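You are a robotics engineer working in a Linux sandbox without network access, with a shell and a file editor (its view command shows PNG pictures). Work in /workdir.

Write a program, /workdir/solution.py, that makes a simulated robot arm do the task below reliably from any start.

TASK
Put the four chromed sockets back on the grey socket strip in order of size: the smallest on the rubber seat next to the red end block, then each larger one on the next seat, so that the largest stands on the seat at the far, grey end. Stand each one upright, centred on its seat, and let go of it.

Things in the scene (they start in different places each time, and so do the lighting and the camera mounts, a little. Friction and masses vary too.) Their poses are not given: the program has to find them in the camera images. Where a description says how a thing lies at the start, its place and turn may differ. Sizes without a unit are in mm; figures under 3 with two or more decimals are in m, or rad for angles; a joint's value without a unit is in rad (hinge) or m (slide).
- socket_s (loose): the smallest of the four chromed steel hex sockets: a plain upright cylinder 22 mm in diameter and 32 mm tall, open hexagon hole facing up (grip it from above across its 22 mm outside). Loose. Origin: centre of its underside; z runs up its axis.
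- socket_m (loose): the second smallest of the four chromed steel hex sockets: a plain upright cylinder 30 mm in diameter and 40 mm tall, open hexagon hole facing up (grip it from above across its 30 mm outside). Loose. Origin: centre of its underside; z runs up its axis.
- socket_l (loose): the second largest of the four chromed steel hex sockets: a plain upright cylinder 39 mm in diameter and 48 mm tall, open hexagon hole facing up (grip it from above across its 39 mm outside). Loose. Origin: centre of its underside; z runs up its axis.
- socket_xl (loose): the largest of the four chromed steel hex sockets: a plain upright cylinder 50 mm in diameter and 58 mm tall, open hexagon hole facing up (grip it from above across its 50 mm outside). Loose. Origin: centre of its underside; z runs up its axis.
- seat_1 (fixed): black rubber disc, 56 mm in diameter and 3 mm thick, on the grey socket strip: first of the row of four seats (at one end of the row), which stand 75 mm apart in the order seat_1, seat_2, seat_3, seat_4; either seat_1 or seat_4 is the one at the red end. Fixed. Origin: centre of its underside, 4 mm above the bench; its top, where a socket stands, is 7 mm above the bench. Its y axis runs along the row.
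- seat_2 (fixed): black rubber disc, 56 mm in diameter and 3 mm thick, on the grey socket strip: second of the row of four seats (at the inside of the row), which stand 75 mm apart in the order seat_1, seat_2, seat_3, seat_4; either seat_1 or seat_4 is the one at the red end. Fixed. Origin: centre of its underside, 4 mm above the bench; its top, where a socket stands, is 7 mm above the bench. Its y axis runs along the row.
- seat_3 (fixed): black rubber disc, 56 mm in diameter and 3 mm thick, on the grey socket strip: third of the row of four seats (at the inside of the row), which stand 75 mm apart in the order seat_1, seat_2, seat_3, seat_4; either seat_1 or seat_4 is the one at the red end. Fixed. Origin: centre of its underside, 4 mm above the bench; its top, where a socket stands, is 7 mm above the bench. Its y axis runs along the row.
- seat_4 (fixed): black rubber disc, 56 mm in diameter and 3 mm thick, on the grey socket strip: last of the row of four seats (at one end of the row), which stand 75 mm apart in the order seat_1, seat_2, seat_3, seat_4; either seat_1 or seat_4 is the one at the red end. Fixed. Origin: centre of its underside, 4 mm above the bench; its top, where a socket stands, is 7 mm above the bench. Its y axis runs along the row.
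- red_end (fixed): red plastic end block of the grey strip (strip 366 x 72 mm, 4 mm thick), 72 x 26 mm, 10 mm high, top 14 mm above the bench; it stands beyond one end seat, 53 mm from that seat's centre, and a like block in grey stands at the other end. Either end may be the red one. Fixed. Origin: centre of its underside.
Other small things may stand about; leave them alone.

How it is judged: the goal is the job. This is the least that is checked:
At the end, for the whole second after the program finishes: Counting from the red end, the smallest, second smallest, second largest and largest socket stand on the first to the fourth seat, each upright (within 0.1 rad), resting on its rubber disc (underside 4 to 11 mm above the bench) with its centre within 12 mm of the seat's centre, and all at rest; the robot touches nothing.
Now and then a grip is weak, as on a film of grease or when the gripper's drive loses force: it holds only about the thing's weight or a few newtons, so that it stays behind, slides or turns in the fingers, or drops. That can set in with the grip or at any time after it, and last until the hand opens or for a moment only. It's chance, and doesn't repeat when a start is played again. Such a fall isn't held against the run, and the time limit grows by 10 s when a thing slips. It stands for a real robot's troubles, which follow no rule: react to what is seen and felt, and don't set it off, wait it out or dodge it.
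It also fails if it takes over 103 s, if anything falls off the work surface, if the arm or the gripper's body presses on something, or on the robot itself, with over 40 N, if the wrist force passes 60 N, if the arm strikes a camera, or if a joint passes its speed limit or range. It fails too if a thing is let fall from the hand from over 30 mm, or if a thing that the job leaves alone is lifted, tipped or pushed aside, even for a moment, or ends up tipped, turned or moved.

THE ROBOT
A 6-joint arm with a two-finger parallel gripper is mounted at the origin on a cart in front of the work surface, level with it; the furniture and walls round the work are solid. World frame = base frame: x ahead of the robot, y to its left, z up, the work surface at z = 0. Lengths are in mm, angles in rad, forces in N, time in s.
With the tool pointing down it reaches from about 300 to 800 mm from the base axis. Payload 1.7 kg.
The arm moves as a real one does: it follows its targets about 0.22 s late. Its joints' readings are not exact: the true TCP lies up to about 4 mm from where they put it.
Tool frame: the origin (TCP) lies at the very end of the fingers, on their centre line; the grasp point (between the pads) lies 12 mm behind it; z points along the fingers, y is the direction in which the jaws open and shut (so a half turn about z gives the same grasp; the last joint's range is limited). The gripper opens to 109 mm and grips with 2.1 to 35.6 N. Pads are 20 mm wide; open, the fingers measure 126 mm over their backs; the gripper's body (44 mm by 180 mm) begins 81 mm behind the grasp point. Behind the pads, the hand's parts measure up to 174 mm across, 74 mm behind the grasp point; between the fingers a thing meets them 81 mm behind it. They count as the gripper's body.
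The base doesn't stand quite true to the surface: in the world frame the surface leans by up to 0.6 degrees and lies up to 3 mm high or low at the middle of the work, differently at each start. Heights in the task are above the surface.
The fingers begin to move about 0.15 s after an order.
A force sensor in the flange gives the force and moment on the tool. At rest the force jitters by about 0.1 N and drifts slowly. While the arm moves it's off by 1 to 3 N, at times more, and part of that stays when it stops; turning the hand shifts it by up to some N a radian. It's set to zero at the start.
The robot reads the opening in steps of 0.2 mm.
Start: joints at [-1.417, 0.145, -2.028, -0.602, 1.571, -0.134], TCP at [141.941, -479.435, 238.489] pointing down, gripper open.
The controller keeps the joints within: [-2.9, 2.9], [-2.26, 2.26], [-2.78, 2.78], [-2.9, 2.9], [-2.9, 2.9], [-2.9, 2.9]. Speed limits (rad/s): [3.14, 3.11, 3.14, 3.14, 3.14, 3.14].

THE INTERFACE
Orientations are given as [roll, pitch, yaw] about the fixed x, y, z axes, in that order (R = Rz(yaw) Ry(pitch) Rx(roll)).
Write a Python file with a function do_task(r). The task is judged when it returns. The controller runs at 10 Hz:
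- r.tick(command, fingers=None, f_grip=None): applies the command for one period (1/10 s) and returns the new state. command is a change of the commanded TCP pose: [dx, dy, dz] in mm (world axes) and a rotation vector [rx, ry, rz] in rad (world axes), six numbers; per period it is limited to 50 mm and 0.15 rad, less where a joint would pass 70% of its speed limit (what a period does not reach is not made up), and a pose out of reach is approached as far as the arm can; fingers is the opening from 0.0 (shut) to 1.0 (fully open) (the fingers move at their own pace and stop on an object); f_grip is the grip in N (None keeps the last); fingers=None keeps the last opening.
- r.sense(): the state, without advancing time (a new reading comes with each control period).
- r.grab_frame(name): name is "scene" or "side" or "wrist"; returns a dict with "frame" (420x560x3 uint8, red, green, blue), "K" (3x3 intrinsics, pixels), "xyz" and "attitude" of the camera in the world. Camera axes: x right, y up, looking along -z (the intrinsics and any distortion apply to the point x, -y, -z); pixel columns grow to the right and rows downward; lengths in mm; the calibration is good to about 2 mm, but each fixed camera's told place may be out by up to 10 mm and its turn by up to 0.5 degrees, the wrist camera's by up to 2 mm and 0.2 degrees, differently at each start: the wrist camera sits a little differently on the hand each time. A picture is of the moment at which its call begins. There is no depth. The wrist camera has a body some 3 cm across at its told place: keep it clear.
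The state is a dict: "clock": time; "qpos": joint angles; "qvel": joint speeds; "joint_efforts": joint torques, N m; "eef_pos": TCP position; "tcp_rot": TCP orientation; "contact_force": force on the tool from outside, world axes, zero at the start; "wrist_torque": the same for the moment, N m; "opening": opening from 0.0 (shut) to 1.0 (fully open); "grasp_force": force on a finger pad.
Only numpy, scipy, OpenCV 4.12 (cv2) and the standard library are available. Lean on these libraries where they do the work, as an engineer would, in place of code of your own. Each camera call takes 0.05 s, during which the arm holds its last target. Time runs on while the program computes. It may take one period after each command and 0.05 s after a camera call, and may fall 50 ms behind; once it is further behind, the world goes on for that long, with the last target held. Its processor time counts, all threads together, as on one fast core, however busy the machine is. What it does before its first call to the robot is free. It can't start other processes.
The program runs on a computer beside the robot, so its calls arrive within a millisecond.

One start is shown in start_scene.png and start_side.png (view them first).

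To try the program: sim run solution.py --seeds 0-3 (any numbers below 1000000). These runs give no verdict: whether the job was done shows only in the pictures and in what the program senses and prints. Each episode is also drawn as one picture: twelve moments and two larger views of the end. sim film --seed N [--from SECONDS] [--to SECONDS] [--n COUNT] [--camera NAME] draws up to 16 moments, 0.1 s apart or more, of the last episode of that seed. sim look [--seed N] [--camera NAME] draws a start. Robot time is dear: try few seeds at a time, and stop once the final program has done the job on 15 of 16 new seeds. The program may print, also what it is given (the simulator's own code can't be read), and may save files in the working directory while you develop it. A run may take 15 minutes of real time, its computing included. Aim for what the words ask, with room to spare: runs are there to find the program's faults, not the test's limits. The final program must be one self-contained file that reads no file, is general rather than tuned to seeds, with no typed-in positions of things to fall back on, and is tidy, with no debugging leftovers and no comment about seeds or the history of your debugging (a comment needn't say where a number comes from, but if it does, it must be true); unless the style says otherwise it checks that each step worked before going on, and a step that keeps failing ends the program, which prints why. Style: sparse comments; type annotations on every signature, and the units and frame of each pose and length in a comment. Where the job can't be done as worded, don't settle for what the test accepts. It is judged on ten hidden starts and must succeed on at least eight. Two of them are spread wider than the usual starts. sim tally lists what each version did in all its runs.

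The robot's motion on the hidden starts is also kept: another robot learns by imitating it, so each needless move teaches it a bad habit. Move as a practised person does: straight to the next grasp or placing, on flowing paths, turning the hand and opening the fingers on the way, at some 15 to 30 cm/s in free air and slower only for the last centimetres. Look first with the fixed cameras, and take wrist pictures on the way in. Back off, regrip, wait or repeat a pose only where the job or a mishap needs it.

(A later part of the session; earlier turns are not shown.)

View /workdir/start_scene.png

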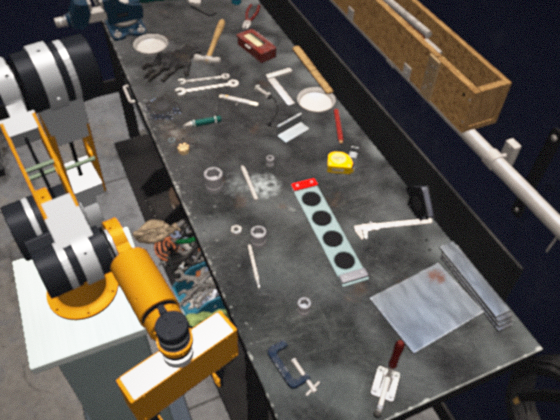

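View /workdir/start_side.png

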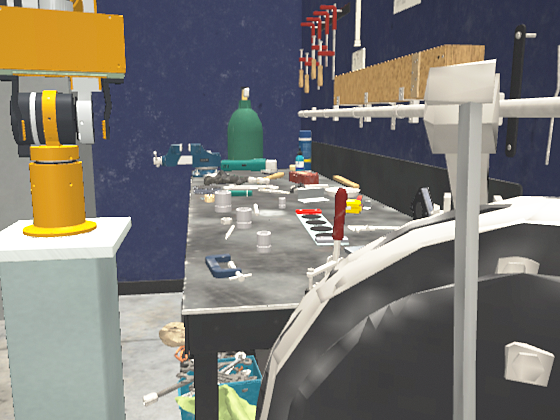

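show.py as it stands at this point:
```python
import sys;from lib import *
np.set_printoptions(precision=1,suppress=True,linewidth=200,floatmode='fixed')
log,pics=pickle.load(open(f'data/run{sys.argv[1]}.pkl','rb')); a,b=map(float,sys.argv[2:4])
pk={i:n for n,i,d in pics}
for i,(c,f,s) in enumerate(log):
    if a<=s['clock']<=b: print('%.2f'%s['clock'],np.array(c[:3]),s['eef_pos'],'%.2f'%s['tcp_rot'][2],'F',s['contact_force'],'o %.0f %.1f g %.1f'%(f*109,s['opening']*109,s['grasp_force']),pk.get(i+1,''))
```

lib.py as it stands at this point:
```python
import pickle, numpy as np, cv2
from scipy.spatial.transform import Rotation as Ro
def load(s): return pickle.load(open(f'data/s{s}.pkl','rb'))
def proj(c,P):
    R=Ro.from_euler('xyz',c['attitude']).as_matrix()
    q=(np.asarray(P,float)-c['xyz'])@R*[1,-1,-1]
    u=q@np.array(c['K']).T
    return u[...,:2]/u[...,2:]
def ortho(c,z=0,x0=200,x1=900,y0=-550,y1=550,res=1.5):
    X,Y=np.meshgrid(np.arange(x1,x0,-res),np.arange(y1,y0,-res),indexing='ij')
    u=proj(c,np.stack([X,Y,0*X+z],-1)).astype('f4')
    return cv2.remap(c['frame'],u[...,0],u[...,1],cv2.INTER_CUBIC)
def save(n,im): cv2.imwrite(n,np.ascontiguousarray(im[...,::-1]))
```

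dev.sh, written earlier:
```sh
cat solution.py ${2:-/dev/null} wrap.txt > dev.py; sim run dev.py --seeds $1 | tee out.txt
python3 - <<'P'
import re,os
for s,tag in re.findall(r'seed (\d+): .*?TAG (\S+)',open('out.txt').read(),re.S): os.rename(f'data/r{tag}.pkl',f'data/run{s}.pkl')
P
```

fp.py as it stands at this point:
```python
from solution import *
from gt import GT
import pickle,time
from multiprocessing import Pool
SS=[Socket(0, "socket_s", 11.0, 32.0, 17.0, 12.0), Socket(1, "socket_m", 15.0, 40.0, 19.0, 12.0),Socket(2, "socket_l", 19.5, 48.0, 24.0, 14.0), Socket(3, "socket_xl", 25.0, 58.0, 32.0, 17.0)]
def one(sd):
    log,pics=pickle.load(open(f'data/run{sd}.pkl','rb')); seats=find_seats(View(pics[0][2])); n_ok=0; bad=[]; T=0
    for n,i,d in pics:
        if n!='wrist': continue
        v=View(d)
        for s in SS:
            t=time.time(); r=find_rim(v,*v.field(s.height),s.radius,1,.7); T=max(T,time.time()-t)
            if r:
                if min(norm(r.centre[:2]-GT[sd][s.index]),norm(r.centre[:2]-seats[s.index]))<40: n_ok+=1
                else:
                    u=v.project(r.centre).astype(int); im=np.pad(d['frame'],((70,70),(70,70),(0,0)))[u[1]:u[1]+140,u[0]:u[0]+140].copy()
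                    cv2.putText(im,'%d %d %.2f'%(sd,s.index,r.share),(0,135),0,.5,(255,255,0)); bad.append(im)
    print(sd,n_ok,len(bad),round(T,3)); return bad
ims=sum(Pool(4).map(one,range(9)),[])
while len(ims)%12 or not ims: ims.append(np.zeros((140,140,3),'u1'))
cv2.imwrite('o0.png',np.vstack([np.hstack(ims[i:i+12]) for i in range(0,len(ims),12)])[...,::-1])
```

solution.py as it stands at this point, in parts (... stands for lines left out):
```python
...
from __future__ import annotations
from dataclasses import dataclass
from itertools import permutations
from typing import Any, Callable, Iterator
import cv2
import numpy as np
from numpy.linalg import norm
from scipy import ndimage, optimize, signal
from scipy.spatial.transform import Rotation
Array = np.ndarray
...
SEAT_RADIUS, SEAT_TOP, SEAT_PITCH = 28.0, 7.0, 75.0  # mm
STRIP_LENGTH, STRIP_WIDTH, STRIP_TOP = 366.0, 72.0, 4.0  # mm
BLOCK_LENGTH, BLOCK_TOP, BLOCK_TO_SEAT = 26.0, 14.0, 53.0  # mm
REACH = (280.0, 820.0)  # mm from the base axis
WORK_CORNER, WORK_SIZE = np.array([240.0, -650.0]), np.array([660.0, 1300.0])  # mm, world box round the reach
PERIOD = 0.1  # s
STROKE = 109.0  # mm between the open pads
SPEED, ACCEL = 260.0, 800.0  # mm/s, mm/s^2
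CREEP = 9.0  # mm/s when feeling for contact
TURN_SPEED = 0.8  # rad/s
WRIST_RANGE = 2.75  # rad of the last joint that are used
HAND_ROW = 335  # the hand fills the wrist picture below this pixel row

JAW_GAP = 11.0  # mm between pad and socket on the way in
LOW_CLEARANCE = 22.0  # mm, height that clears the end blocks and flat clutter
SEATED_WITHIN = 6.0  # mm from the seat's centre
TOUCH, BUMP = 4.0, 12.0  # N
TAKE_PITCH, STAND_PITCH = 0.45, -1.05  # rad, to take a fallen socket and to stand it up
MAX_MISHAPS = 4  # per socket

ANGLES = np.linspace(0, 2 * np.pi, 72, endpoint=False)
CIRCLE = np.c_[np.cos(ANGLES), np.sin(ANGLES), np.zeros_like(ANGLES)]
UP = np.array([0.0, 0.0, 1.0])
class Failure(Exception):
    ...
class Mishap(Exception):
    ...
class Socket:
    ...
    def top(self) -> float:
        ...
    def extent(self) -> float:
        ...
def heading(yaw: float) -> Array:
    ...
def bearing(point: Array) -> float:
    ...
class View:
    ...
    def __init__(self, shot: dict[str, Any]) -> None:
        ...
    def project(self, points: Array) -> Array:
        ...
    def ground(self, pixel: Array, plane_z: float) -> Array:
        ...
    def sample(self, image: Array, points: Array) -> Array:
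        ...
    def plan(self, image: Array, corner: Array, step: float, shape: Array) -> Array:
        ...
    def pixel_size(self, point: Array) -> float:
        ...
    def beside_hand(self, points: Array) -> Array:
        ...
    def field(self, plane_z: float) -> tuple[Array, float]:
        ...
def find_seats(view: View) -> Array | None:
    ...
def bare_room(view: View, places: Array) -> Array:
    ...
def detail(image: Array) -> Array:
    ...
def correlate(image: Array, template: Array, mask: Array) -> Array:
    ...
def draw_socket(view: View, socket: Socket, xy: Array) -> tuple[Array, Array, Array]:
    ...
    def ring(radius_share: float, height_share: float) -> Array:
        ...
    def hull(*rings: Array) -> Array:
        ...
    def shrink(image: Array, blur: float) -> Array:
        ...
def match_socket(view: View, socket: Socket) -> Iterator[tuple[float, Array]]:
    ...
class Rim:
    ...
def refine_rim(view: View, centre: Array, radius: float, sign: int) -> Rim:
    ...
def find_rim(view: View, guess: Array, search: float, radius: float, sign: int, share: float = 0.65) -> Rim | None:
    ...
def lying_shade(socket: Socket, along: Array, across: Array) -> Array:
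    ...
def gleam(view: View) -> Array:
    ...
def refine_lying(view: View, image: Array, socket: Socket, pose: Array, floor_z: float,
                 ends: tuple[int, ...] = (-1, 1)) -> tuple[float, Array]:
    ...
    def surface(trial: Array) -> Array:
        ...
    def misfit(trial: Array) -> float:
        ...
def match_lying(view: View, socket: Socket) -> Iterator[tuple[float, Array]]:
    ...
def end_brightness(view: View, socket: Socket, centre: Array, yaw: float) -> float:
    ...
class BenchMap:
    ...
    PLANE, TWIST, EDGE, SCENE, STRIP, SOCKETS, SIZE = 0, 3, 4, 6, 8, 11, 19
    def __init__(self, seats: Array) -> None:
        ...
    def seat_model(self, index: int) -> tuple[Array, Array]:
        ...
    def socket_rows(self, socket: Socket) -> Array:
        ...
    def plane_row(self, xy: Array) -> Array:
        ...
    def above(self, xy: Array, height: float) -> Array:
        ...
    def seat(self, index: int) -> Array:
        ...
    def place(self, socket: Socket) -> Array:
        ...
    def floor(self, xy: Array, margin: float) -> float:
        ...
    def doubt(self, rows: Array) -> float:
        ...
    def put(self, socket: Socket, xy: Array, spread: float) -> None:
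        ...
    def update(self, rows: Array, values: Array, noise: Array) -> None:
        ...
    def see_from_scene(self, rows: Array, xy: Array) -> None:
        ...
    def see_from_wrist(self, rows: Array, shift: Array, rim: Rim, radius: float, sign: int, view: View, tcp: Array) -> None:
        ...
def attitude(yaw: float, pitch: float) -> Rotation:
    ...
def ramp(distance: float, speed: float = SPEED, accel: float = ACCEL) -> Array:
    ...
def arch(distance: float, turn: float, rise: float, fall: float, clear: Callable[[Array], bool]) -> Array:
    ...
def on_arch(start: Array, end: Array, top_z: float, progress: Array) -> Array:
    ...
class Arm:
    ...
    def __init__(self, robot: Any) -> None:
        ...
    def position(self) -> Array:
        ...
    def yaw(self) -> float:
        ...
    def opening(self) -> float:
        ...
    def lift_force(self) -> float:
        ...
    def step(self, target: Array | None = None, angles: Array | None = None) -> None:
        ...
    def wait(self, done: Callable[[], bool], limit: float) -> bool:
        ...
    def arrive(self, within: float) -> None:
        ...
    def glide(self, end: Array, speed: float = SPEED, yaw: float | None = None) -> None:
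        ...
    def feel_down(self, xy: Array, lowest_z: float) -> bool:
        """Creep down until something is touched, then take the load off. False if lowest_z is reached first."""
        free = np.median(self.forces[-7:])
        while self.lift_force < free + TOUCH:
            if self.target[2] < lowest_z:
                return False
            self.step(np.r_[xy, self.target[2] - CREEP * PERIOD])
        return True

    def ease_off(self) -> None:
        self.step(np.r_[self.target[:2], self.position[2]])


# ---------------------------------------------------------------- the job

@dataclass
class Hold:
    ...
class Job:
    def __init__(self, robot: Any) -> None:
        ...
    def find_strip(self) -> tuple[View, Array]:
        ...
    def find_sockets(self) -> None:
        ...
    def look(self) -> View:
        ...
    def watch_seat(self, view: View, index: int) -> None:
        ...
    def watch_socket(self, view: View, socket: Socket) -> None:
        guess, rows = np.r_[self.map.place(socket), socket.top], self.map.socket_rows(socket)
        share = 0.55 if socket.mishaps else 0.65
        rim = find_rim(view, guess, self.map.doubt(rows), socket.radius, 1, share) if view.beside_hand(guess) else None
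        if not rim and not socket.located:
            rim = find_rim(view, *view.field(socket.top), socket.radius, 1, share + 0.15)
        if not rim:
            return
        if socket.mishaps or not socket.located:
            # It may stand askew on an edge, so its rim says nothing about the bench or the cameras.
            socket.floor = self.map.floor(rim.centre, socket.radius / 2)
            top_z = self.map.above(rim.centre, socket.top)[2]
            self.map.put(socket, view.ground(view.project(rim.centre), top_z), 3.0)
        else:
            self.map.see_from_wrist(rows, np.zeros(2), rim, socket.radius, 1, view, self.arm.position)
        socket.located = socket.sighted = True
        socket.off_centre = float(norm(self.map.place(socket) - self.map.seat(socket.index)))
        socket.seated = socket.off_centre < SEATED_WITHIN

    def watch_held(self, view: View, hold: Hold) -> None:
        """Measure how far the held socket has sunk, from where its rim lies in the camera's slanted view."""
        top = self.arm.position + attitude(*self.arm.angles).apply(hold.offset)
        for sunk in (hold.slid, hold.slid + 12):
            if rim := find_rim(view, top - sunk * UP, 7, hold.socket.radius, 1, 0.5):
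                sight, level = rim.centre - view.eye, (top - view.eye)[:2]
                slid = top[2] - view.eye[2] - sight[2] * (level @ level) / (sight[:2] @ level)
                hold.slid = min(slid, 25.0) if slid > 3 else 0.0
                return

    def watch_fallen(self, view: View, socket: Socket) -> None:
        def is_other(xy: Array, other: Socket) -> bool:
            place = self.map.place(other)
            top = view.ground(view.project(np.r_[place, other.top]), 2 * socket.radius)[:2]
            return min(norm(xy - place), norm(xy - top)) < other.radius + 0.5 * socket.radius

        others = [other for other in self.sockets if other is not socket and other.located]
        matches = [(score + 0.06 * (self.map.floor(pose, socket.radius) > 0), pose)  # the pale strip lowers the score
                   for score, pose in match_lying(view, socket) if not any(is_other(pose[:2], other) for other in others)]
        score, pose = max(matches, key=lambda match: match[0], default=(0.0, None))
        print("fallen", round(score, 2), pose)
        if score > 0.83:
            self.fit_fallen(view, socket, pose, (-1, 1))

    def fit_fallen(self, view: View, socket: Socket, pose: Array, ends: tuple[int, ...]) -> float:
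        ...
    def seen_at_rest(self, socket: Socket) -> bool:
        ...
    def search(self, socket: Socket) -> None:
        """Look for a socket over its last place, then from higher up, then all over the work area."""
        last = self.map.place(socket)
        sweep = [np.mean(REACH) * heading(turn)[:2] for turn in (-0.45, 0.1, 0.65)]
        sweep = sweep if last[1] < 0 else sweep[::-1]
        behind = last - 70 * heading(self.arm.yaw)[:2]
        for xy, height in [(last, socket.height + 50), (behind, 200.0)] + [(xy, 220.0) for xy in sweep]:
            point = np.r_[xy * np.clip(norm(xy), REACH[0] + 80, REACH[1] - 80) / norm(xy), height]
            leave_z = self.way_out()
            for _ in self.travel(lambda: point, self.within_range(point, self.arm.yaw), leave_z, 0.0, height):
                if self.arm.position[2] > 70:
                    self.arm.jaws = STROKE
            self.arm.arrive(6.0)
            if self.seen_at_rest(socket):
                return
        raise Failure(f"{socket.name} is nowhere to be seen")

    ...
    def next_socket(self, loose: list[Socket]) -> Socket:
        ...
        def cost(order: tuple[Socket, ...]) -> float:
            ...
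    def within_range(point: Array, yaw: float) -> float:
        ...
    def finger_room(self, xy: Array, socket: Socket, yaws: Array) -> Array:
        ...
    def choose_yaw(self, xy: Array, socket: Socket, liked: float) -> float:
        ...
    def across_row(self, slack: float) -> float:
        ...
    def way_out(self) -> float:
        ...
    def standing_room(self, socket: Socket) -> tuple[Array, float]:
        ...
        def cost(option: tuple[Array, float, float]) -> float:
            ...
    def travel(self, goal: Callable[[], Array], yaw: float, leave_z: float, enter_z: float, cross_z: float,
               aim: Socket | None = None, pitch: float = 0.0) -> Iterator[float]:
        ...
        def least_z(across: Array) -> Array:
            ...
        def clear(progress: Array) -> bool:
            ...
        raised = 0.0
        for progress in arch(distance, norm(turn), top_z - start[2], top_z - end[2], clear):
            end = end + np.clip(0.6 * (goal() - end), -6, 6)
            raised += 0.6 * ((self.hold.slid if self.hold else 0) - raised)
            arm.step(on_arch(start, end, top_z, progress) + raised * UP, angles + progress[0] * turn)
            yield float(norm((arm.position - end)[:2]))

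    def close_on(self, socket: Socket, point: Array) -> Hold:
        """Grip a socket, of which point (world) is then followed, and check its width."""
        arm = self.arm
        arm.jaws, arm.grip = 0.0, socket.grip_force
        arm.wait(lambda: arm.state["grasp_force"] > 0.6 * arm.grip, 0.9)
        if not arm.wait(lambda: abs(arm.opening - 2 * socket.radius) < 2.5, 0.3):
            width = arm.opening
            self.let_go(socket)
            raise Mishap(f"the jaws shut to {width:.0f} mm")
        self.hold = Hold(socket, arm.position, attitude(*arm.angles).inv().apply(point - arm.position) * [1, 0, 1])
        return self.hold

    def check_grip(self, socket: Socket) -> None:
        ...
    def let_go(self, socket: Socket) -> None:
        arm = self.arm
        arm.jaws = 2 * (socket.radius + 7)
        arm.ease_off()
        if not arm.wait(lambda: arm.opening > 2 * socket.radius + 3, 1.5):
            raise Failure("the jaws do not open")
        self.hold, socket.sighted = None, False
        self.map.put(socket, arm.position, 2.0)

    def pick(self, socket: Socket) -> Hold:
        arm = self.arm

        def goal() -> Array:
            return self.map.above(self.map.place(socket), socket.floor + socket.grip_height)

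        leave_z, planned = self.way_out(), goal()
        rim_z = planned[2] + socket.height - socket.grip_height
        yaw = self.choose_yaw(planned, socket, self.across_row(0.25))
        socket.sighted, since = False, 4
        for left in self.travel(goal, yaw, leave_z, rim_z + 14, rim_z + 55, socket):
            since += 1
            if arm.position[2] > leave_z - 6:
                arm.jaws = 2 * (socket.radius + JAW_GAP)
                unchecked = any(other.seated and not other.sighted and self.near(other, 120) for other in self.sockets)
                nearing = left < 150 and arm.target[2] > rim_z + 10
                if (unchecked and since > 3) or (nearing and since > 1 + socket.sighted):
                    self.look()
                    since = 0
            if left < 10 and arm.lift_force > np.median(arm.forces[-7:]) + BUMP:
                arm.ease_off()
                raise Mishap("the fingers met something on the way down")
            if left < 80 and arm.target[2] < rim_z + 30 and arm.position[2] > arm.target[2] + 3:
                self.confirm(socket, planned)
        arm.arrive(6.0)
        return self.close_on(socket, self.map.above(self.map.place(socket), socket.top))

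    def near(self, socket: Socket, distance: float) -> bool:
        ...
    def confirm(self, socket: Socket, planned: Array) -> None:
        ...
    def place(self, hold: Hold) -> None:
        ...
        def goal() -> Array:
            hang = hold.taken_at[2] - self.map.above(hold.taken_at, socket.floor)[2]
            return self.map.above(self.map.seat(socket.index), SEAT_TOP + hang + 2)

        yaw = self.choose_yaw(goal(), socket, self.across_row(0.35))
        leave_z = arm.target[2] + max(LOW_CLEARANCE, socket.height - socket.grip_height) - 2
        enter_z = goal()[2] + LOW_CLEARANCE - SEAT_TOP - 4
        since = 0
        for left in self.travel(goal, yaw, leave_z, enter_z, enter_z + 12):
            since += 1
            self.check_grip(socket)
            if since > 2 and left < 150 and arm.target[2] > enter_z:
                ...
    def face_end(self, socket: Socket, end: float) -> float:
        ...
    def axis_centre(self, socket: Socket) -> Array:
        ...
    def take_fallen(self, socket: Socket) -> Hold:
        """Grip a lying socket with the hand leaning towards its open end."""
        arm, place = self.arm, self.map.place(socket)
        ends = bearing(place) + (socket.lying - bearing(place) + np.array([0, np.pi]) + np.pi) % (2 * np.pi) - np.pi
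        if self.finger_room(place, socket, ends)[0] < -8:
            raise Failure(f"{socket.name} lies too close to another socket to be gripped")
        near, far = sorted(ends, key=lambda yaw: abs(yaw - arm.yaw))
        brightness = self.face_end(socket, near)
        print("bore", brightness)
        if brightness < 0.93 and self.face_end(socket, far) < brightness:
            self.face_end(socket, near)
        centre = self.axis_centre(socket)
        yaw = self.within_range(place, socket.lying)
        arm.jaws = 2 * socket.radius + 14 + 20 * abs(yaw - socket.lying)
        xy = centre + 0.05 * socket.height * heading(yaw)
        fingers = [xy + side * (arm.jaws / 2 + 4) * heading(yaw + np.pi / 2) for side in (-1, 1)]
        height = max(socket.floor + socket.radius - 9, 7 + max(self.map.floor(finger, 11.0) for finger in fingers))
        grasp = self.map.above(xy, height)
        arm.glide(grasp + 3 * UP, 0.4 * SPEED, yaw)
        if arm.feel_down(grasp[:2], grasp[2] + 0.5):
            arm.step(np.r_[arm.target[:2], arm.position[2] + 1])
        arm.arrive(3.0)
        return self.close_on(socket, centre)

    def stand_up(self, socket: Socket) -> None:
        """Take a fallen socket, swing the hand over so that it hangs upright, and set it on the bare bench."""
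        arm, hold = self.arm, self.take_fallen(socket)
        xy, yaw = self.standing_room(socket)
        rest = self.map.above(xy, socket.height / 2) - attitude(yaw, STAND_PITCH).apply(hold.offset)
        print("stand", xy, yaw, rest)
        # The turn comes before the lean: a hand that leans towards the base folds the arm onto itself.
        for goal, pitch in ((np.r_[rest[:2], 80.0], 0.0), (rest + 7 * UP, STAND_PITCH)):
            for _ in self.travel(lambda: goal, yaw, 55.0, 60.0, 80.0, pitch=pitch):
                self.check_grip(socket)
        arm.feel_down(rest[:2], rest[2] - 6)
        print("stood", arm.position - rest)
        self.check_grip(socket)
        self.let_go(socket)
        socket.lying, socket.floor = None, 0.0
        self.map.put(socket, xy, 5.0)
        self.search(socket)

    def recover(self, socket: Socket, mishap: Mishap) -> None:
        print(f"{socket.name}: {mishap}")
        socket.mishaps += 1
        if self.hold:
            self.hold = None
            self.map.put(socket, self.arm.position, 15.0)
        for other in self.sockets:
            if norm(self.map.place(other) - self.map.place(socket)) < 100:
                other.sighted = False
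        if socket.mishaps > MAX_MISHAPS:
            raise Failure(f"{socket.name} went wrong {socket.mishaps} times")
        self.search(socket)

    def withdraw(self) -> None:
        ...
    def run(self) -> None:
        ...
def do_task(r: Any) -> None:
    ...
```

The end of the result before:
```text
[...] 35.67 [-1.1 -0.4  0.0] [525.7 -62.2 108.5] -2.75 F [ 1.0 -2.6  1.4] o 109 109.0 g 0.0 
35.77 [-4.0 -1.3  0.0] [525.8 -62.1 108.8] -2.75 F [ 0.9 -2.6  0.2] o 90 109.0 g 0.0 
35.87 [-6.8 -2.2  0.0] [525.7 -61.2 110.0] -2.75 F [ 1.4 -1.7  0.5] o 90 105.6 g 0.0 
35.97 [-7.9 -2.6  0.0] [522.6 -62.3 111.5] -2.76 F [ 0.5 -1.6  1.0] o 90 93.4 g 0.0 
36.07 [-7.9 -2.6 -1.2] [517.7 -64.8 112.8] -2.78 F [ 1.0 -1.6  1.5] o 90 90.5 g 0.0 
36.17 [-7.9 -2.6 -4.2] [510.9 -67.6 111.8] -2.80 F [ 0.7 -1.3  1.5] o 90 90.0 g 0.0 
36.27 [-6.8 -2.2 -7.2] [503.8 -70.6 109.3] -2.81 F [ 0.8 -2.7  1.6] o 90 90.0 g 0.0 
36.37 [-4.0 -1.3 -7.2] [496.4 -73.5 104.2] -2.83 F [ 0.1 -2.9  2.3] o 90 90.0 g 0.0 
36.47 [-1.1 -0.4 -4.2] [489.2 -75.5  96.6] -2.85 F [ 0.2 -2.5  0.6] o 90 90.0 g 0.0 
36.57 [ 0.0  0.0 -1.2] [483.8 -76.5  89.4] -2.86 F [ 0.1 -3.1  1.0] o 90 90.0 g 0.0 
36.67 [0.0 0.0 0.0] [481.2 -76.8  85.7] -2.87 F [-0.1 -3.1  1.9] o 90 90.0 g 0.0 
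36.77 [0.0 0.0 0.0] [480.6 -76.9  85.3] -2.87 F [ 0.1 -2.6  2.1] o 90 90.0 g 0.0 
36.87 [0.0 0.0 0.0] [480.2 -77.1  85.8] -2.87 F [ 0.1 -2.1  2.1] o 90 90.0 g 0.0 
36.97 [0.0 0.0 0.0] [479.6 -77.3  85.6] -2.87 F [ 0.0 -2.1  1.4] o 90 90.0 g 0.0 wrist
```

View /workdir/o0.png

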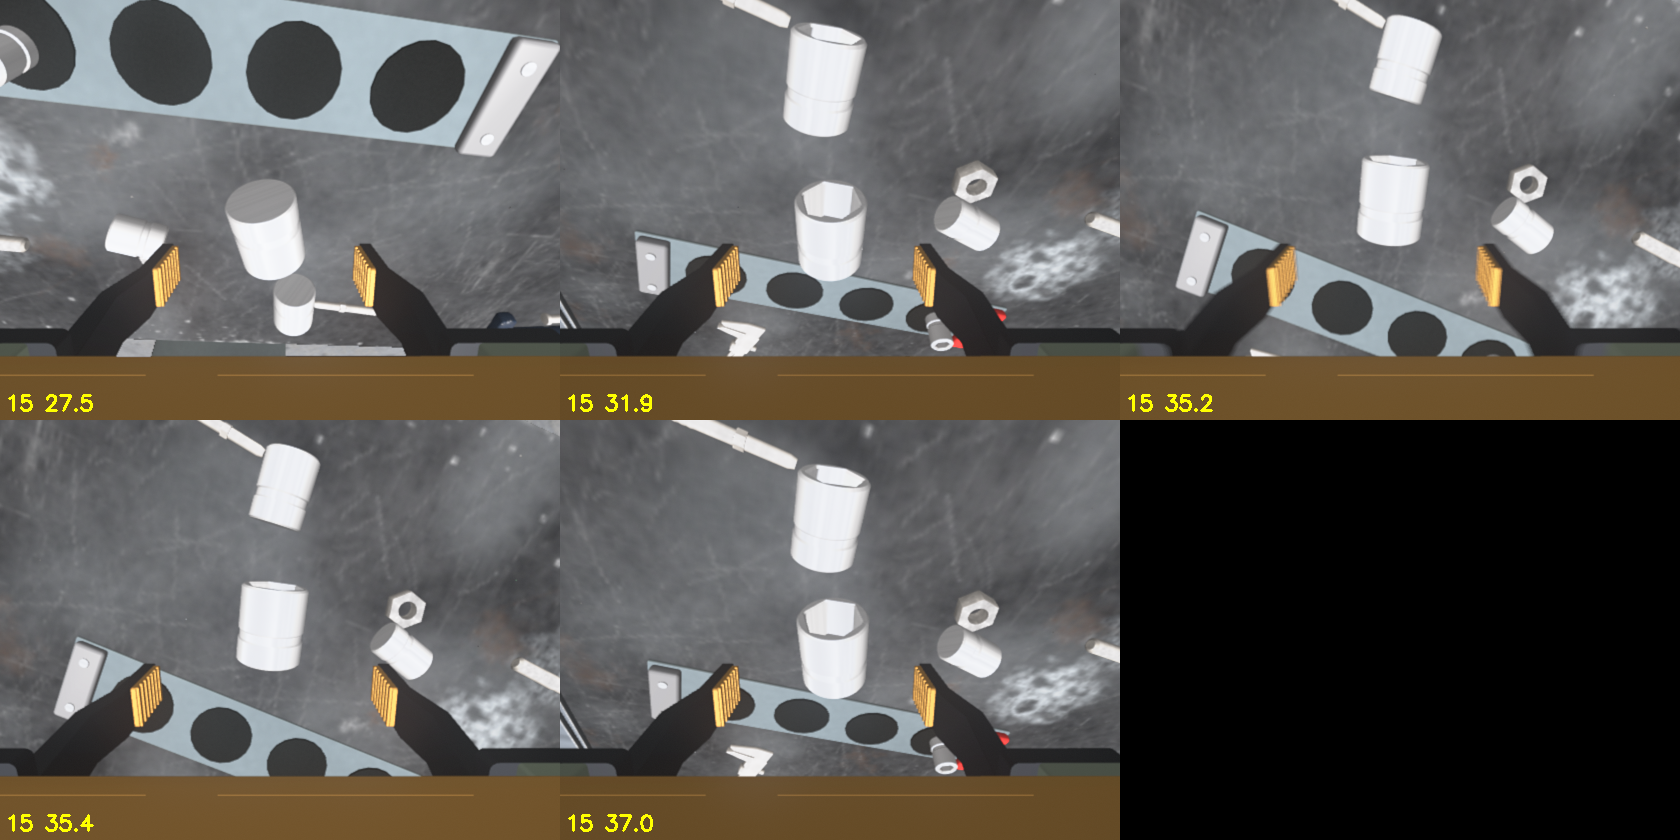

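```bash
cd /workdir; python3 show.py 15 11 13; python3 show.py 15 53 54.6; python3 show.py 14 33 35.5
```

```text
11.07 [18.0 -3.3  0.0] [574.3  95.8  45.9] -1.37 F [-1.2  0.4 -1.1] o 0 21.5 g 12.0 wrist
11.22 [18.0 -3.3  0.0] [594.1  92.6  52.6] -1.37 F [-1.0  0.1  1.1] o 0 21.5 g 12.0 
11.32 [13.1 -2.4 -1.1] [606.2  90.3  52.8] -1.37 F [-0.4 -0.3  0.7] o 0 21.5 g 12.0 
11.42 [ 6.5 -1.2 -3.8] [619.9  87.8  52.6] -1.37 F [0.5 0.0 0.1] o 26 21.5 g 12.0 wrist
11.57 [ 1.6 -0.3 -6.6] [634.9  84.9  50.0] -1.37 F [-0.2  0.6  1.6] o 26 25.3 g 0.0 
11.67 [ 0.0 -0.0 -6.6] [639.4  84.1  46.0] -1.37 F [-0.5  0.1  1.2] o 0 26.0 g 0.0 
11.77 [ 0.0 -0.0 -3.8] [640.0  83.7  38.5] -1.37 F [-0.0 -0.6  1.2] o 0 22.5 g 0.0 
11.87 [ 0.0 -0.0 -1.1] [644.7  83.7  37.6] -1.37 F [-10.3  -2.2  37.5] o 0 9.7 g 17.8 
11.97 [ 1.3 -0.1  2.6] [648.9  83.9  38.9] -1.37 F [-2.0 -0.5 31.7] o 0 1.2 g 15.4 
12.07 [ 1.3 -0.1  9.5] [650.3  83.9  38.8] -1.37 F [-0.3  0.3 25.9] o 0 0.5 g 12.9 
12.17 [ 0.0  0.0 16.3] [650.3  83.6  39.0] -1.37 F [ 0.0 -1.1 22.6] o 0 0.5 g 11.2 
12.27 [ 0.0  0.0 16.3] [646.3  83.3  40.9] -1.37 F [ 0.2 -0.1 -0.4] o 0 0.5 g 0.3 
12.37 [0.0 0.0 9.5] [644.5  83.3  50.6] -1.37 F [0.1 0.5 0.3] o 0 0.5 g 0.0 
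12.47 [0.0 0.0 2.6] [644.4  83.3  63.9] -1.37 F [ 0.0 -0.7  0.7] o 0 0.5 g 0.0 
12.57 [0.0 0.0 0.0] [644.3  83.3  74.1] -1.37 F [ 0.3 -0.4  1.5] o 0 0.5 g 0.0 
12.67 [0.0 0.0 0.0] [644.6  83.3  79.3] -1.37 F [-0.2 -0.1  0.2] o 0 0.5 g 0.0 wrist
12.82 [0.0 0.0 0.0] [644.2  83.3  80.8] -1.37 F [ 0.5  0.0 -0.5] o 0 0.5 g 0.0 wrist
12.97 [-1.4  1.6  3.9] [644.2  83.3  81.6] -1.37 F [ 0.1 -0.6  0.0] o 0 0.5 g 0.0 
53.07 [ 0.0  0.0 -6.6] [ 626.2 -143.8   60.6] 1.28 F [-2.7 -2.6 -2.9] o 0 49.8 g 17.0 
53.17 [ 0.0  0.0 -3.8] [ 628.0 -142.9   53.1] 1.28 F [-3.2 -2.3 -3.1] o 0 49.8 g 17.0 
53.27 [ 0.0  0.0 -1.1] [ 627.5 -142.3   45.3] 1.28 F [-2.8 -2.9 -4.1] o 0 49.8 g 17.0 
53.37 [ 0.0  0.0 -0.9] [ 628.6 -142.6   42.0] 1.28 F [-3.3 -2.9 -3.8] o 0 49.8 g 17.0 
53.47 [ 0.0  0.0 -0.9] [ 629.7 -142.8   40.9] 1.28 F [-3.2 -3.1 -3.5] o 0 49.8 g 17.0 
53.57 [ 0.0  0.0 -0.9] [ 630.3 -142.9   40.3] 1.28 F [-2.6 -2.8 -3.4] o 0 49.8 g 17.0 
53.67 [ 0.0  0.0 -0.9] [ 630.5 -142.9   39.4] 1.28 F [-2.9 -2.8 -4.0] o 0 49.8 g 17.0 
53.77 [ 0.0  0.0 -0.9] [ 630.6 -142.9   38.3] 1.28 F [-2.5 -3.0 -3.0] o 0 49.8 g 17.0 
53.87 [ 0.0  0.0 -0.9] [ 630.9 -143.0   37.7] 1.28 F [-4.4 -2.4  0.4] o 0 49.8 g 17.0 
53.97 [ 0.0  0.0 -0.9] [ 631.4 -143.2   37.7] 1.28 F [-8.0 -1.8  6.9] o 0 49.8 g 17.0 
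54.07 [0.0 0.0 4.1] [ 631.9 -143.3   37.6] 1.28 F [-9.8 -0.8 11.1] o 64 49.8 g 17.0 
54.17 [0.0 0.0 0.0] [ 631.9 -143.3   37.6] 1.28 F [-2.8 -3.1  0.8] o 64 53.2 g 0.0 
54.27 [0.0 0.0 2.0] [ 631.9 -143.3   37.6] 1.28 F [-3.1 -3.1  0.7] o 64 62.4 g 0.0 
54.37 [0.0 0.0 7.1] [ 631.6 -143.2   37.6] 1.28 F [-3.4 -2.6  0.9] o 64 63.8 g 0.0 
54.47 [ 0.0  0.0 12.3] [ 630.9 -143.0   40.4] 1.28 F [-3.4 -3.3  0.3] o 64 64.0 g 0.0 
54.57 [ 0.0  0.0 12.3] [ 630.9 -143.0   48.5] 1.28 F [-2.0 -1.5  0.1] o 64 64.0 g 0.0 
33.02 [0.0 0.0 0.0] [ 580.1 -162.3   43.1] -1.69 F [-0.1  0.9 -0.6] o 64 53.2 g 0.0 
33.12 [0.0 0.0 2.7] [ 580.2 -162.6   43.2] -1.69 F [ 0.1 -0.0 -0.9] o 64 62.4 g 0.0 
33.22 [0.0 0.0 9.8] [ 580.0 -162.6   43.4] -1.69 F [-0.1  0.2 -0.9] o 64 63.8 g 0.0 
33.32 [ 0.0  0.0 16.8] [ 579.1 -162.2   47.1] -1.69 F [-0.8  0.3 -2.2] o 64 64.0 g 0.0 
33.42 [-1.2  1.6 16.8] [ 578.7 -162.1   57.4] -1.69 F [-0.2  0.6 -1.4] o 64 64.0 g 0.0 
33.52 [-4.9  6.3  9.8] [ 578.9 -162.2   72.8] -1.69 F [-0.9  0.2 -1.1] o 64 64.0 g 0.0 wrist
33.67 [-9.7 12.6  2.7] [ 579.1 -161.5   95.5] -1.69 F [-0.3 -0.2  0.7] o 61 64.0 g 0.0 
33.77 [-13.4  17.3   0.0] [ 572.8 -154.4  100.4] -1.69 F [ 0.6 -1.1 -0.2] o 61 62.2 g 0.0 
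33.87 [-14.6  18.9   0.0] [ 561.1 -141.1   99.8] -1.69 F [-0.2 -1.2 -1.6] o 61 61.2 g 0.0 
33.97 [-14.6  18.9   0.0] [ 549.5 -125.4  100.9] -1.69 F [ 1.2 -0.0 -0.4] o 61 61.0 g 0.0 wrist
34.12 [-14.6  18.9   0.0] [ 530.7 -100.5  101.7] -1.69 F [-0.0  0.0 -0.3] o 61 61.0 g 0.0 
34.22 [-14.6  18.9   0.0] [519.8 -86.1 102.0] -1.69 F [ 0.5  0.9 -0.8] o 61 61.0 g 0.0 
34.32 [-14.6  18.9   0.0] [506.8 -69.3 101.7] -1.69 F [ 0.1  0.8 -1.1] o 61 61.0 g 0.0 wrist
34.47 [-14.6  18.9   0.0] [487.3 -43.9 101.8] -1.69 F [ 0.3  0.6 -0.3] o 61 61.0 g 0.0 
34.57 [-14.6  18.9   0.0] [476.3 -29.2 102.0] -1.69 F [ 1.6 -1.0 -0.7] o 61 61.0 g 0.0 wrist
34.72 [-13.4  17.4  -1.3] [457.9  -5.5 101.8] -1.69 F [-0.0 -0.0  0.2] o 61 61.0 g 0.0 
34.82 [-9.7 12.6 -5.3] [447.7   8.2 101.6] -1.69 F [0.5 0.4 0.2] o 61 61.0 g 0.0 wrist
34.97 [ -4.8   6.3 -10.5] [433.0  27.4  98.4] -1.69 F [-0.8  0.5 -0.4] o 61 61.0 g 0.0 
35.07 [ -1.2   1.6 -14.5] [428.3  35.4  96.1] -1.69 F [-0.4  0.6  0.2] o 61 61.0 g 0.0 
35.17 [  0.0   0.0 -15.8] [425.0  40.6  87.5] -1.69 F [-1.1  0.4  0.3] o 61 61.0 g 0.0 
35.27 [  0.0   0.0 -14.5] [422.8  43.3  74.2] -1.69 F [ 0.7  0.6 -0.4] o 61 61.0 g 0.0 
35.37 [  0.0   0.0 -10.5] [421.6  44.3  59.3] -1.69 F [-0.2  0.2 -0.7] o 61 61.0 g 0.0 
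35.47 [ 0.0  0.0 -5.3] [420.7  44.7  45.5] -1.69 F [-0.5  0.8  0.4] o 61 61.0 g 0.0
```

```bash
cd /workdir; python3 - <<'E'
import re
s=open('solution.py').read()
def rep(a,b):
    global s
    assert s.count(a)==1,(s.count(a),a); s=s.replace(a,b)
s=re.sub(r' +print\("(fallen|touch|refit|bore|stand|stood)".*\n','',s)
rep('''        if not rim:
            return
        if socket.mishaps or''','''        if not rim or self.is_lookalike(view, rim):
            return
        if socket.mishaps or''')
rep('''    def watch_held(self''','''    def is_lookalike(self, view: View, rim: Rim) -> bool:
        """Whether a rim is a mark on a coloured thing, or the held socket, which seems larger for being nearer."""
        around = np.median(view.sample(view.rgb, (rim.centre + 1.15 * rim.radius * CIRCLE)[None])[0], 0)
        at_hand = view.ground(view.project(rim.centre), self.arm.position[2] + 20) - self.arm.position
        return bool(np.ptp(around) > 70 or (self.hold and norm(at_hand[:2]) < 20))

    def watch_held(self''')
rep('''                   for score, pose in match_lying(view, socket) if not any(is_other(pose[:2], other) for other in others)]
''','''                   for score, pose in match_lying(view, socket)
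                   if self.map.floor(pose, 0.0) < BLOCK_TOP and not any(is_other(pose[:2], other) for other in others)]
''')
rep('''    def close_on(self, socket: Socket, point: Array) -> Hold:
        """Grip a socket, of which point (world) is then followed, and check its width."""''','''    def close_on(self, socket: Socket, point: Array, skew: float = 0.0) -> Hold:
        """Grip a socket that lies skew rad askew between the pads and check its width; point (world) is then followed."""''')
rep("lambda: abs(arm.opening - 2 * socket.radius) < 2.5, 0.3","lambda: -2.5 < arm.opening - 2 * socket.radius < 2.5 + 30 * skew, 0.3")
rep('''        arm.jaws = 2 * socket.radius + 14 + 20 * abs(yaw - socket.lying)
''','''        skew = abs(yaw - socket.lying)
        arm.jaws = 2 * socket.radius + 14 + 30 * skew
''')
rep("return self.close_on(socket, centre)","return self.close_on(socket, centre, skew)")
rep('''        arm, hold = self.arm, self.take_fallen(socket)
''','''        arm, hold = self.arm, self.take_fallen(socket)
        spare = 6 + socket.radius * abs(arm.yaw - socket.lying)
''')
rep("rest + 7 * UP, STAND","rest + spare * UP, STAND")
rep('''        arm.jaws = 2 * (socket.radius + 7)
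        arm.ease_off()
        if not arm.wait(lambda: arm.opening > 2 * socket.radius + 3, 1.5):
''','''        width = min(max(arm.opening, 2 * socket.radius), STROKE - 14)
        arm.jaws = width + 14
        arm.ease_off()
        if not arm.wait(lambda: arm.opening > width + 3, 1.5):
''')
rep('''    def ease_off(self) -> None:
        self.step(np.r_[self.target[:2], self.position[2]])
''','''    def ease_off(self, rise: float = 0.0) -> None:
        """Stop pressing down, and rise by some mm."""
        self.step(np.r_[self.target[:2], max(self.position[2] + rise, self.target[2])])
''')
rep('''Creep down until something is touched, then take the load off. False if''','''Creep down until something is touched; False if''')
rep('''                arm.ease_off()
                raise Mishap("the fingers met''','''                raise Mishap("the fingers met''')
rep("            arm.step(np.r_[arm.target[:2], arm.position[2] + 1])\n","            arm.ease_off(1.0)\n")
rep('''            self.map.put(socket, self.arm.position, 15.0)
''','''            self.map.put(socket, self.arm.position, 15.0)
        self.arm.ease_off(8.0)
''')
rep("if since > 2 and left < 150 and arm.target[2] > enter_z:","if since > (2 if left < 120 else 4) and arm.target[2] > enter_z:")
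rep('''            if left < 80 and arm.target[2] < rim_z + 30 and arm.position[2] > arm.target[2] + 3:
''','''            sinking = arm.target[2] < arm.position[2] - 3
            if sinking and arm.target[2] < rim_z + 30:
''')
rep('''        arm.arrive(6.0)
        return self.close_on''','''        arm.arrive(9.0)
        return self.close_on''')
rep("rim_z + 55, socket","rim_z + VIEW_HEIGHT, socket")
rep("socket.height + 50)","socket.height + VIEW_HEIGHT)")
rep("SEATED_WITHIN = 6.0","VIEW_HEIGHT = 55.0  # mm of the TCP over a socket's rim, from where the wrist camera sees it clear of the fingers\nSEATED_WITHIN = 6.0")
open('solution.py','w').write(s)
E
cat > chk.py <<'E'
import sys;from lib import *
ims=[]
for sd in sys.argv[1:]:
    log,pics=pickle.load(open(f'data/run{sd}.pkl','rb'))
    C=np.array([c for c,f,s in log]); P=np.array([s['eef_pos'] for c,f,s in log]); t=np.array([s['clock'] for c,f,s in log])
    v=np.linalg.norm(np.diff(P,axis=0),axis=1)/np.diff(t)
    holds=[round(t[i],1) for i in range(1,len(C)-3) if not C[i].any() and P[i,2]>62]
    print(sd,'pics',len(pics)-3,'vmax %.0f'%v.max(),'free-air holds',holds,'path %.0f'%(v*np.diff(t)).sum())
    a=ortho(pics[0][2],x0=280,x1=860,y0=-480,y1=520,res=2.2); b=ortho(pics[-2][2],x0=280,x1=860,y0=-480,y1=520,res=2.2)
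    cv2.polylines(a,[np.c_[(520-P[:,1])/2.2,(860-P[:,0])/2.2].astype('i4')],False,(0,255,0))
    z=np.zeros_like(a); cv2.polylines(z,[np.c_[t*15,260-P[:,2]].astype('i4')],False,(0,255,0));cv2.polylines(z,[np.c_[t[1:]*15,260-v*.8].astype('i4')],False,(255,128,0))
    ims.append(np.hstack([a,b,z,cv2.resize(pics[-3][2]['frame'],(352,a.shape[0]))]))
save('o0.png',np.vstack(ims))
E
bash dev.sh 20-25; python3 chk.py 20 21 22 23 24 25
```

View /workdir/o0.png

```text
seed 20: ran (32.87 s, 0.33 s of it while the program computed)
  peaks (forces smoothed over 0.04 s; joint_speed as a share of its limit): {'wrist_N': 31.02, 'joint_speed': 0.21}
  printed:
    all four sockets seen on their seats, mm off centre: [0.3, 0.5, 0.5, 1.0]
    TAG 78.004
seed 21: ran (29.17 s, 0.33 s of it while the program computed)
  peaks (forces smoothed over 0.04 s; joint_speed as a share of its limit): {'wrist_N': 18.31, 'joint_speed': 0.23}
  printed:
    all four sockets seen on their seats, mm off centre: [0.8, 0.3, 0.2, 0.3]
    TAG 101.825
seed 22: ran (26.08 s, 0.33 s of it while the program computed)
  peaks (forces smoothed over 0.04 s; joint_speed as a share of its limit): {'wrist_N': 16.42, 'joint_speed': 0.2}
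  printed:
    all four sockets seen on their seats, mm off centre: [0.8, 0.8, 0.6, 0.3]
    TAG 78.834
seed 23: ran (30.48 s, 0.33 s of it while the program computed)
  peaks (forces smoothed over 0.04 s; joint_speed as a share of its limit): {'wrist_N': 16.36, 'joint_speed': 0.27}
  printed:
    socket_l: it slipped from the fingers
    all four sockets seen on their seats, mm off centre: [0.2, 0.3, 1.0, 1.0]
    TAG 86.419
seed 24: ran (27.29 s, 0.34 s of it while the program computed)
  peaks (forces smoothed over 0.04 s; joint_speed as a share of its limit): {'wrist_N': 11.73, 'joint_speed': 0.29}
  printed:
    all four sockets seen on their seats, mm off centre: [2.0, 1.8, 1.7, 2.0]
    TAG 89.170
seed 25: ran (27.02 s, 0.32 s of it while the program computed)
  peaks (forces smoothed over 0.04 s; joint_speed as a share of its limit): {'wrist_N': 13.29, 'joint_speed': 0.26}
  printed:
    all four sockets seen on their seats, mm off centre: [1.8, 1.5, 2.2, 1.4]
    TAG 97.878
seed 20 drawn, picture: /workdir/pics/film_47_20.png
seed 21 drawn, picture: /workdir/pics/film_47_21.png
seed 22 drawn, picture: /workdir/pics/film_47_22.png
seed 23 drawn, picture: /workdir/pics/film_47_23.png
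seed 24 drawn, picture: /workdir/pics/film_47_24.png
seed 25 drawn, picture: /workdir/pics/film_47_25.png
6 run
20 pics 42 vmax 306 free-air holds [np.float64(2.8), np.float64(2.9), np.float64(3.1), np.float64(17.0), np.float64(17.1), np.float64(17.2), np.float64(24.5), np.float64(24.6), np.float64(24.7), np.float64(30.3)] path 3471
21 pics 36 vmax 299 free-air holds [] path 3323
22 pics 34 vmax 290 free-air holds [] path 2864
23 pics 40 vmax 292 free-air holds [np.float64(22.3), np.float64(23.1), np.float64(23.3)] path 3252
24 pics 34 vmax 295 free-air holds [] path 3096
25 pics 35 vmax 312 free-air holds [] path 3014
```

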